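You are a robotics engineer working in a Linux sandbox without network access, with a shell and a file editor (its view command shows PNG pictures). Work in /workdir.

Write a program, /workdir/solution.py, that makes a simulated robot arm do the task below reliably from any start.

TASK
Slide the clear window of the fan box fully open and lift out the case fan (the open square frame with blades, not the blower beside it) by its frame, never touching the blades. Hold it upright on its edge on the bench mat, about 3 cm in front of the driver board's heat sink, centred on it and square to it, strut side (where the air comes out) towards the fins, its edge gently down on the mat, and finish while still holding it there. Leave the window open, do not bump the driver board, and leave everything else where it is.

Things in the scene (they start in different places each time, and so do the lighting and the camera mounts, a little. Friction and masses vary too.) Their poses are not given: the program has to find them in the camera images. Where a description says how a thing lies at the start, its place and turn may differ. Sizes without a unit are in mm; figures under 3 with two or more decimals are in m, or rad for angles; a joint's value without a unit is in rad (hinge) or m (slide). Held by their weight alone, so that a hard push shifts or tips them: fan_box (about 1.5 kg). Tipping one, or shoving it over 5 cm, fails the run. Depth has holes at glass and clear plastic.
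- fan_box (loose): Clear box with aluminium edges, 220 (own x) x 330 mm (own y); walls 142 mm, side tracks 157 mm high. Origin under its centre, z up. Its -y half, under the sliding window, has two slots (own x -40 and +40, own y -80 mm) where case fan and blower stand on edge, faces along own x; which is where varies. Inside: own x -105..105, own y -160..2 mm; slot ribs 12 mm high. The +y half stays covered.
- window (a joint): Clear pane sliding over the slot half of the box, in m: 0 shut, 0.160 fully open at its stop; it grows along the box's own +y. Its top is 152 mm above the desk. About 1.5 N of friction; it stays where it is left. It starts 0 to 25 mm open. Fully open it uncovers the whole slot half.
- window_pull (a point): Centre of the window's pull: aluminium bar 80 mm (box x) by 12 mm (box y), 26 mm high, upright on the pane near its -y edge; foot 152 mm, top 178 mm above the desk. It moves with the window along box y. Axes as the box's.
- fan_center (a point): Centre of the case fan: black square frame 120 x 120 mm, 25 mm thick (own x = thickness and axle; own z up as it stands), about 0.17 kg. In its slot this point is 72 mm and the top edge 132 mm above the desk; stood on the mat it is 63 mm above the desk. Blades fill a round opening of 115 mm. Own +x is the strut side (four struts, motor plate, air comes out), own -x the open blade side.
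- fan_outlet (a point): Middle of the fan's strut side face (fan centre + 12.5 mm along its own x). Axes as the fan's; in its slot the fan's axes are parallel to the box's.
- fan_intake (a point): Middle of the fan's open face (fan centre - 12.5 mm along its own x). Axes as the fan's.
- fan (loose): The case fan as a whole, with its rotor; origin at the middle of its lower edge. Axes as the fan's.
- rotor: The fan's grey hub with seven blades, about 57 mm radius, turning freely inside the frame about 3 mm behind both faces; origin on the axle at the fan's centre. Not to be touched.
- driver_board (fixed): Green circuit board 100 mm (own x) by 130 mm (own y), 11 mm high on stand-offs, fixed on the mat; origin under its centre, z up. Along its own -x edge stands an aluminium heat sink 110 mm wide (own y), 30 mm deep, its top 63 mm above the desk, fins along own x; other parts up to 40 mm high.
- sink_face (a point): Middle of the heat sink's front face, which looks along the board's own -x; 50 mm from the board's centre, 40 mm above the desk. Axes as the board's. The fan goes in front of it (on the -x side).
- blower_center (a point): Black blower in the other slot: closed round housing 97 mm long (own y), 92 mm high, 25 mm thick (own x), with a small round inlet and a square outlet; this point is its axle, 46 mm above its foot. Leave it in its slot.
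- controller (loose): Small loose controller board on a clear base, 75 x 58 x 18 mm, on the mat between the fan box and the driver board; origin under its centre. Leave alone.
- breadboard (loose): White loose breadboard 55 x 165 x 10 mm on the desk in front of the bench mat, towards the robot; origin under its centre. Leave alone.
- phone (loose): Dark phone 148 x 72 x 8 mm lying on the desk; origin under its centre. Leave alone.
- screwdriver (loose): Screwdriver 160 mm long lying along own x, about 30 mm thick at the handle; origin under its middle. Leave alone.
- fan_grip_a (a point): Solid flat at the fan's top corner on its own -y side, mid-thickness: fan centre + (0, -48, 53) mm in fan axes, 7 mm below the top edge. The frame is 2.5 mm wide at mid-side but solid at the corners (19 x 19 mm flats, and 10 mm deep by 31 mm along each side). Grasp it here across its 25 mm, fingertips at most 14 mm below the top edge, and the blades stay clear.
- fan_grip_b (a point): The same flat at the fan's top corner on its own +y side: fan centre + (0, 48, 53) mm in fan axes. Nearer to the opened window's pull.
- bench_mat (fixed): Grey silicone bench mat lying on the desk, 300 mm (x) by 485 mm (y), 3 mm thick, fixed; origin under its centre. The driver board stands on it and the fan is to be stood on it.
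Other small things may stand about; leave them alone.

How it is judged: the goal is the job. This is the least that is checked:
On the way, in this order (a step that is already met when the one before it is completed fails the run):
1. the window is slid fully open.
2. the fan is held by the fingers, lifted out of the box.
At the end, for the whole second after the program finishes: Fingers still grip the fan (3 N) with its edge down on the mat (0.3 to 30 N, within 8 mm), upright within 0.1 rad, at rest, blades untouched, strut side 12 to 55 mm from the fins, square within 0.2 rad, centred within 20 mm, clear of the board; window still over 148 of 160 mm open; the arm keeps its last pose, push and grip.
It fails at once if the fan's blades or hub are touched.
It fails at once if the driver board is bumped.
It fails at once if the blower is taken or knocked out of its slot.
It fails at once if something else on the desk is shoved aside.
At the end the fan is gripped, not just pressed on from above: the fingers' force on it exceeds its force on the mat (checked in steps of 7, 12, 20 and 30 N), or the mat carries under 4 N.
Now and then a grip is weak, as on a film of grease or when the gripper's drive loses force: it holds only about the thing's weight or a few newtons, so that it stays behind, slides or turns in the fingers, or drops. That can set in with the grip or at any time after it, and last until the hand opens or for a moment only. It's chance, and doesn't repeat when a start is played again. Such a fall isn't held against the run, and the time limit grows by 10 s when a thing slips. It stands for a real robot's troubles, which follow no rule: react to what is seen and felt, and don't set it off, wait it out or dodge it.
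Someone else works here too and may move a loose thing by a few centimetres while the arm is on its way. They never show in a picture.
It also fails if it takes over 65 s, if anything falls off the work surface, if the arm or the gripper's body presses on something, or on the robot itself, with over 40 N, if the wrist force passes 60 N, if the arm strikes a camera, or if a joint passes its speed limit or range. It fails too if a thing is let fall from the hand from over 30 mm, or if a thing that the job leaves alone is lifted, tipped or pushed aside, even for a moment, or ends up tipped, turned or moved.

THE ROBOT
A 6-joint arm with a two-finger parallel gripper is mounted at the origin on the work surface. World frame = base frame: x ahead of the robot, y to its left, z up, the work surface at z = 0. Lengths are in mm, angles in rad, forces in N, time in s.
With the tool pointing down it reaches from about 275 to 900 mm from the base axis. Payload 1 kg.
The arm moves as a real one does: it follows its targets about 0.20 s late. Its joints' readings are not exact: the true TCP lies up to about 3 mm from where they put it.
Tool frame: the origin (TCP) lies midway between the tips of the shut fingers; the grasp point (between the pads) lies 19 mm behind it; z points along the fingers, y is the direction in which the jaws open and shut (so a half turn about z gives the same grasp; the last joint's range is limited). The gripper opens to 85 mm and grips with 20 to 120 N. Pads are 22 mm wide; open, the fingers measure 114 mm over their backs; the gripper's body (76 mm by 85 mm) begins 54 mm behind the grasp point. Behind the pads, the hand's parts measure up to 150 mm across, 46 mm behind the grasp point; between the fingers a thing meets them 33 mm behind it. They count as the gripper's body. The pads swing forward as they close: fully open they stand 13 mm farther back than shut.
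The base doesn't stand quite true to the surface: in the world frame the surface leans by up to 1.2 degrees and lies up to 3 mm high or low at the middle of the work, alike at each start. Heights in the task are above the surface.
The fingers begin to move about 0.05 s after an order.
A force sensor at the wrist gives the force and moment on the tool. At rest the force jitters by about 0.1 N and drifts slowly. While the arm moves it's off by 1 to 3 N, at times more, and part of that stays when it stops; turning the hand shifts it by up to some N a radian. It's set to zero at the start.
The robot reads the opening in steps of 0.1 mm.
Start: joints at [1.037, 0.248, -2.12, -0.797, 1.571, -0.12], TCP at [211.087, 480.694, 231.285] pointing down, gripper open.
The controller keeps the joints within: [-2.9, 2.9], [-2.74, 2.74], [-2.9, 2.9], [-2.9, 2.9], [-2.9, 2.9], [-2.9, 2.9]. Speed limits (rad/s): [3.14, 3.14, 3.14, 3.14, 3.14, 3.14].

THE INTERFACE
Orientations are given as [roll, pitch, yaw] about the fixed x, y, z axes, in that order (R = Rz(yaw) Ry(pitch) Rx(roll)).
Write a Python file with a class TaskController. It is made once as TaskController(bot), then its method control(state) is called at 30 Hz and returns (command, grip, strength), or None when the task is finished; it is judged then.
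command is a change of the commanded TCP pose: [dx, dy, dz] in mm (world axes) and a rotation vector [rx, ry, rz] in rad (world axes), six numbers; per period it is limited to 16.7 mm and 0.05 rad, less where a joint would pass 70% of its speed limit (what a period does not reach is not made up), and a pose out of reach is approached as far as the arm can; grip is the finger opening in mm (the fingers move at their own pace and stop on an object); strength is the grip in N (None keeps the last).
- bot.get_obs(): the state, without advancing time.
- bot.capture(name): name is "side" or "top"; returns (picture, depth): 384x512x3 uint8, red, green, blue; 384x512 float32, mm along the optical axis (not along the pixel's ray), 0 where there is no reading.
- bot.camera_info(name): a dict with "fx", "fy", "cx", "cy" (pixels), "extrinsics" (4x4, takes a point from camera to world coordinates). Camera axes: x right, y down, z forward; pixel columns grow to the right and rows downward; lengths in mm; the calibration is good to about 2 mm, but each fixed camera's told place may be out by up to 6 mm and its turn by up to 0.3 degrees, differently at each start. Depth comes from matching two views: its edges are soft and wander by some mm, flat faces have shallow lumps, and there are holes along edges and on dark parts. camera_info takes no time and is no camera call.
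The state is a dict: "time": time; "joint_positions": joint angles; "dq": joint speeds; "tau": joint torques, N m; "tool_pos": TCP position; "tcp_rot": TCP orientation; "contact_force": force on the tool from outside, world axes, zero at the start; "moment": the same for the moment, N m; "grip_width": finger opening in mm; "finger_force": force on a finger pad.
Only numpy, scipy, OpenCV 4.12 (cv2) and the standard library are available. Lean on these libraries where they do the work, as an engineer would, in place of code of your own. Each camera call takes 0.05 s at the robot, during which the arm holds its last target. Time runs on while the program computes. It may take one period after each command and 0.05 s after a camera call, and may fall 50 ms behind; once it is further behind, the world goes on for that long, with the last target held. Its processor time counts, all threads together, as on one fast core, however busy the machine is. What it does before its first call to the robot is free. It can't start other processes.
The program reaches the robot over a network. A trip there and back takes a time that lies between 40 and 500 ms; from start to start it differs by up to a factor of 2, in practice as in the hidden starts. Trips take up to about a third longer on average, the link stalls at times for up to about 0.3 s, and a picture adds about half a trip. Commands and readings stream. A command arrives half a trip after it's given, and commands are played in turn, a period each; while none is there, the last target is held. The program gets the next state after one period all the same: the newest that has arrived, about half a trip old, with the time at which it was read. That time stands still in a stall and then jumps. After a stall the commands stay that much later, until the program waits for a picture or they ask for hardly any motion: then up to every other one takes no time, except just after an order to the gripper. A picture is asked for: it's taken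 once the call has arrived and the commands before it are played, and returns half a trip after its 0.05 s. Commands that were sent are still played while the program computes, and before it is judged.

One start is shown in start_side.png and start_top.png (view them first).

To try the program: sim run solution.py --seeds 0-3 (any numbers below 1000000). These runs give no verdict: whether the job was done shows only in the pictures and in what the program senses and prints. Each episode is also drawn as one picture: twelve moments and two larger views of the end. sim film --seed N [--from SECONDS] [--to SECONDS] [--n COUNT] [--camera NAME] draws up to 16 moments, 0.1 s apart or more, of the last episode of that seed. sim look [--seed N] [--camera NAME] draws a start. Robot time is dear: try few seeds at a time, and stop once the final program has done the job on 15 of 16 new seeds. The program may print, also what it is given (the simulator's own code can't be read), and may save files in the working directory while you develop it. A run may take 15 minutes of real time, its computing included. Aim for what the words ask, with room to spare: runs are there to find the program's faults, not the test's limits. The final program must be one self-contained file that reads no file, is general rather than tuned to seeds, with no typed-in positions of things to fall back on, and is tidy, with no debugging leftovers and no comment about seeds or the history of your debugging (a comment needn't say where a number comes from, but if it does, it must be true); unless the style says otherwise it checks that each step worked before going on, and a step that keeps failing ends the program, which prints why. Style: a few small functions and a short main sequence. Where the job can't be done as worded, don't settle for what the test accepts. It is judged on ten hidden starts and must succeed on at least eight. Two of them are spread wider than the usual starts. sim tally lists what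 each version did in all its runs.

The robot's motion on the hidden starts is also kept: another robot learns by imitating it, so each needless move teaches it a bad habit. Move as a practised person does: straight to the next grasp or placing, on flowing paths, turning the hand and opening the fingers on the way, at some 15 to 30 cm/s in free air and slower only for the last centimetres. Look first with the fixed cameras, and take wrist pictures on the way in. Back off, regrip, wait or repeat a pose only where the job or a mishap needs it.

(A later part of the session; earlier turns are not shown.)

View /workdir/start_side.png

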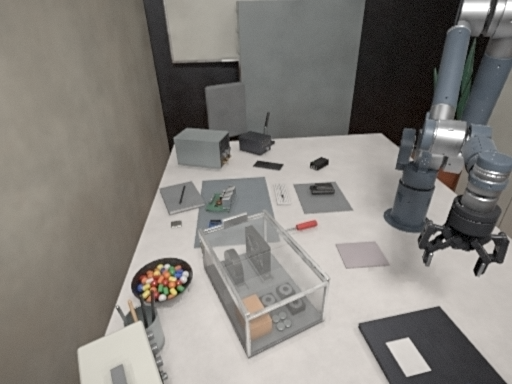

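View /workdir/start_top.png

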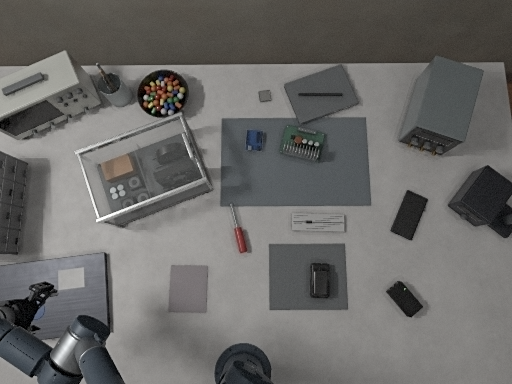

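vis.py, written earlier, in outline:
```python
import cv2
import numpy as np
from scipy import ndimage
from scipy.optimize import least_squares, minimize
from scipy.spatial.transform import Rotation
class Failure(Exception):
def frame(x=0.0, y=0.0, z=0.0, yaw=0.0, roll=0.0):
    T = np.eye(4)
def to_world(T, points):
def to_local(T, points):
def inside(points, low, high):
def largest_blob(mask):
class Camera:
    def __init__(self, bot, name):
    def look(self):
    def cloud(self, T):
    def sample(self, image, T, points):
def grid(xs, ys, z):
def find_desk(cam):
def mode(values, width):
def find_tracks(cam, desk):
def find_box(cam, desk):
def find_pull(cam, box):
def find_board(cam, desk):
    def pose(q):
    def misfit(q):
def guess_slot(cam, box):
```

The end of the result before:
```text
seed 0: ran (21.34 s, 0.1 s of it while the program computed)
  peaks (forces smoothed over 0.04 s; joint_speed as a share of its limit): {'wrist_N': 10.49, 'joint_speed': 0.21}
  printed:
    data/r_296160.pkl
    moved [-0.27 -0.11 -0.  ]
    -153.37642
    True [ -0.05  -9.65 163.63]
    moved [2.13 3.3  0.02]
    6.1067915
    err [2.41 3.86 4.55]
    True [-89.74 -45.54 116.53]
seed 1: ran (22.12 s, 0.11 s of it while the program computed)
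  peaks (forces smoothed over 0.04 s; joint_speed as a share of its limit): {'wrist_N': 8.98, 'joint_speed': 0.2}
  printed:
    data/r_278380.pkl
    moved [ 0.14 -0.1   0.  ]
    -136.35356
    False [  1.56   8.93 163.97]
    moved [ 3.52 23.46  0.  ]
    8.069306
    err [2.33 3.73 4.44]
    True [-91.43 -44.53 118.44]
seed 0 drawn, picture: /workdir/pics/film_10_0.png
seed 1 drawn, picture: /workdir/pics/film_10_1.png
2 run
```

```bash
cd /workdir; cat > lg.py <<'E'
import pickle,numpy as np,cv2,sys
np.set_printoptions(precision=3,suppress=True,linewidth=190)
def load(f):
    L={'st':[],'pics':[]};o=open(f'data/r_{f}.pkl','rb')
    try:
        while 1: k,v=pickle.load(o);L[k].append(v)
    except EOFError: return L
def plot(f):
    L=load(f);S=[s[0] for s in L['st']];t=np.array([s['time'] for s in S]);R=[]
    for k,y in [(k,np.array([s[k] for s in S])) for k in('tool_pos','contact_force','moment')]+[('err',np.array([s[0]['tool_pos']-s[2][:3,3] for s in L['st']]).clip(-10,10)),('w,ff',np.array([[s['grip_width'],s['finger_force']] for s in S]))]:
        im=np.full((290,1900,3),255,'u1');lo,hi=y.min(),y.max();X=lambda t_:50+t_/t[-1]*1840;Y=lambda v:280-(v-lo)/(hi-lo)*265
        for s in range(int(t[-1])+1): cv2.line(im,(int(X(s)),0),(int(X(s)),290),(220,)*3);cv2.putText(im,str(s),(int(X(s)),288),0,.45,0)
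        for v in np.linspace(lo,hi,7): cv2.line(im,(0,int(Y(v))),(1900,int(Y(v))),(220,)*3);cv2.putText(im,'%.2f'%v,(0,int(Y(v))),0,.45,0)
        for c,col in zip(y.T,[(0,0,255),(0,160,0),(255,0,0)]): cv2.polylines(im,[np.c_[X(t),Y(c)].astype('i4')],0,col)
        cv2.putText(im,k,(70,15),0,.6,0);R.append(im)
    cv2.imwrite('pics/p.png',np.vstack(R))
def views(f):
    from vis import Camera,to_local
    R=[]
    for n,st,(rgb,d),i in load(f)['pics'][2:]:
        class B:
            camera_info=lambda s,n:i
            capture=lambda s,n:(rgb,d)
        c=Camera(B(),n);c.look();P=c.cloud(np.eye(4));p=st['tool_pos'];h=cv2.applyColorMap(np.clip((np.nan_to_num(P[...,2])-p[2]+160)*1.3,0,255).astype('u1'),cv2.COLORMAP_TURBO);h[d==0]=0
        u=c.K@to_local(c.pose,p+[0,50,-40]);u,v=np.clip((u[:2]/u[2]).astype(int),60,[452,324])
        R.append(cv2.resize(np.vstack([a[v-60:v+60,u-60:u+60] for a in(rgb[...,::-1],h)]),None,fx=3,fy=3,interpolation=0))
    while len(R)>6 and len(R)%6:R.append(R[0]*0)
    cv2.imwrite('pics/v.png',np.vstack([np.hstack(R[k:k+6]) for k in range(0,len(R),6)]))
if __name__=='__main__': plot(sys.argv[1]);views(sys.argv[1])
E
python3 lg.py 278380; cp pics/p.png pics/p2.png; cp pics/v.png pics/v2.png; python3 lg.py 296160; python3 -c "
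from lg import *
for s,c,T in load('296160')['st'][:14]: print(s['time'],s['tool_pos'],s['tcp_rot'],s['joint_positions'],T[:3,3])"
```

View /workdir/pics/film_10_0.png

View /workdir/pics/p.png

View /workdir/pics/p2.png

View /workdir/pics/v.png

View /workdir/pics/v2.png

```text
0.0 [208.883 476.815 227.404] [-3.14   0.013  1.157] [ 1.037  0.248 -2.127 -0.791  1.571 -0.12 ] [208.915 476.78  227.401]
0.525 [208.848 476.802 227.372] [-3.14   0.013  1.157] [ 1.037  0.248 -2.127 -0.791  1.571 -0.12 ] [209.07  476.612 227.389]
0.5583 [208.879 476.818 227.384] [-3.14   0.013  1.157] [ 1.037  0.248 -2.127 -0.791  1.571 -0.12 ] [209.483 476.167 227.355]
0.5833 [208.839 476.818 227.38 ] [-3.14   0.013  1.157] [ 1.037  0.248 -2.127 -0.791  1.571 -0.12 ] [210.308 475.278 227.289]
0.6167 [208.876 476.786 227.364] [-3.14   0.013  1.157] [ 1.037  0.248 -2.127 -0.791  1.571 -0.12 ] [211.691 473.786 227.178]
0.65 [208.886 476.808 227.384] [-3.14   0.013  1.157] [ 1.037  0.248 -2.127 -0.791  1.571 -0.12 ] [213.749 471.567 227.012]
0.6917 [208.901 476.861 227.439] [-3.14   0.012  1.157] [ 1.037  0.248 -2.127 -0.791  1.571 -0.12 ] [216.543 468.553 226.787]
0.725 [208.861 476.81  227.388] [-3.14   0.013  1.157] [ 1.037  0.248 -2.127 -0.791  1.571 -0.12 ] [220.075 464.744 226.503]
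0.7583 [208.827 476.807 227.356] [-3.14   0.013  1.157] [ 1.037  0.248 -2.127 -0.791  1.571 -0.12 ] [224.28  460.209 226.164]
0.7917 [208.861 476.784 227.415] [-3.14   0.013  1.157] [ 1.037  0.248 -2.127 -0.791  1.571 -0.12 ] [229.045 455.07  225.78 ]
0.825 [208.899 476.756 227.606] [-3.14   0.012  1.158] [ 1.037  0.247 -2.127 -0.791  1.571 -0.121] [234.221 449.488 225.364]
0.8583 [209.546 476.606 227.999] [-3.14   0.011  1.159] [ 1.035  0.246 -2.127 -0.791  1.571 -0.123] [239.654 443.628 224.926]
0.8833 [210.505 476.461 228.517] [-3.14   0.009  1.158] [ 1.034  0.246 -2.127 -0.792  1.571 -0.125] [245.211 437.635 224.479]
0.925 [212.716 475.9   229.506] [-3.14   0.006  1.158] [ 1.029  0.244 -2.128 -0.795  1.571 -0.129] [250.8   431.608 224.029]
```

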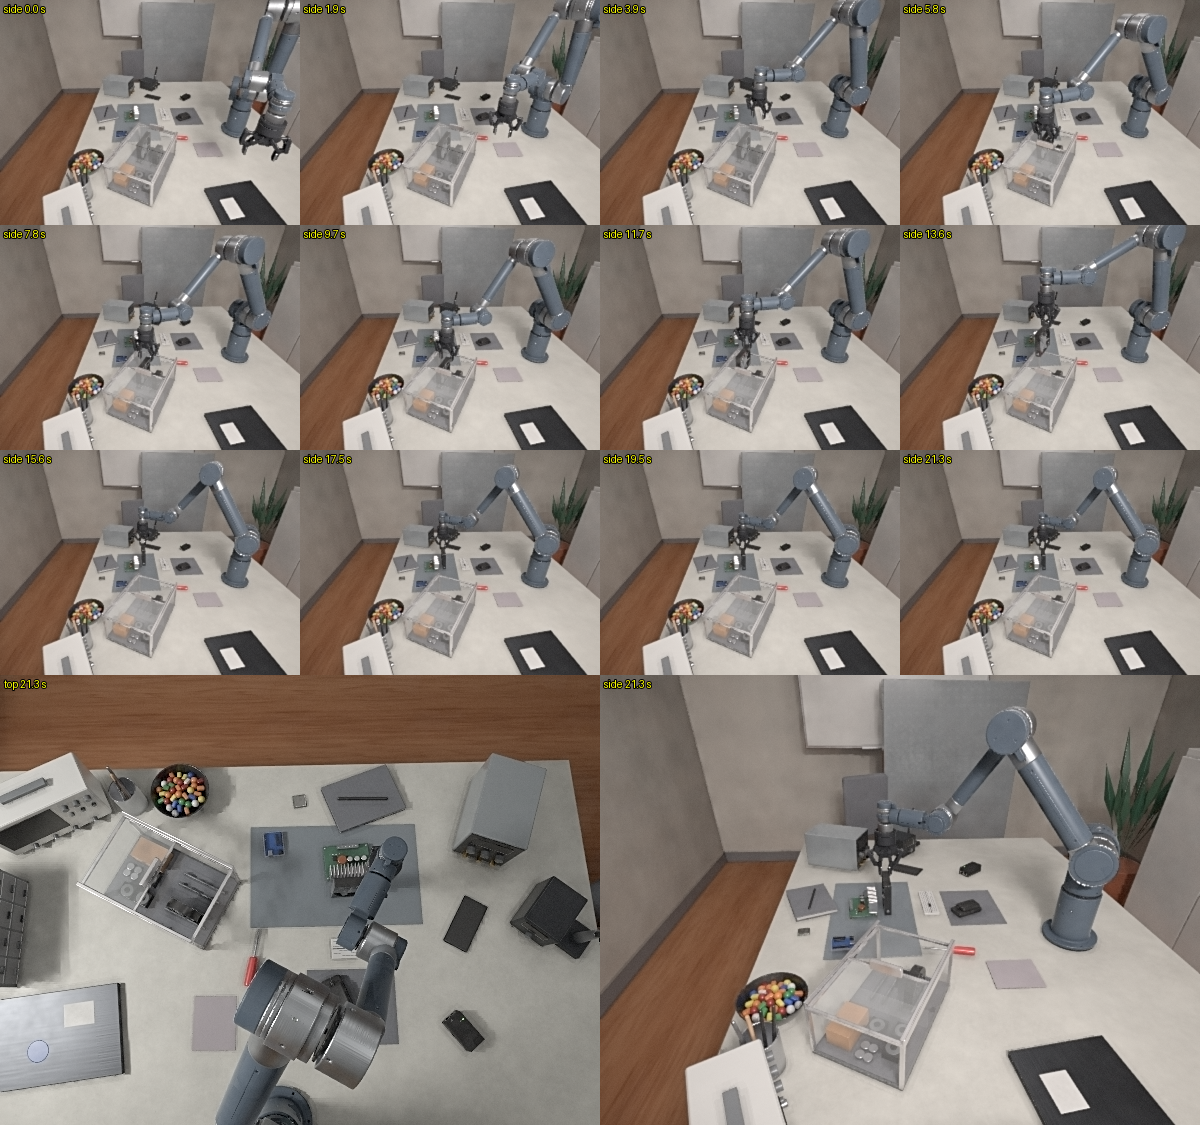

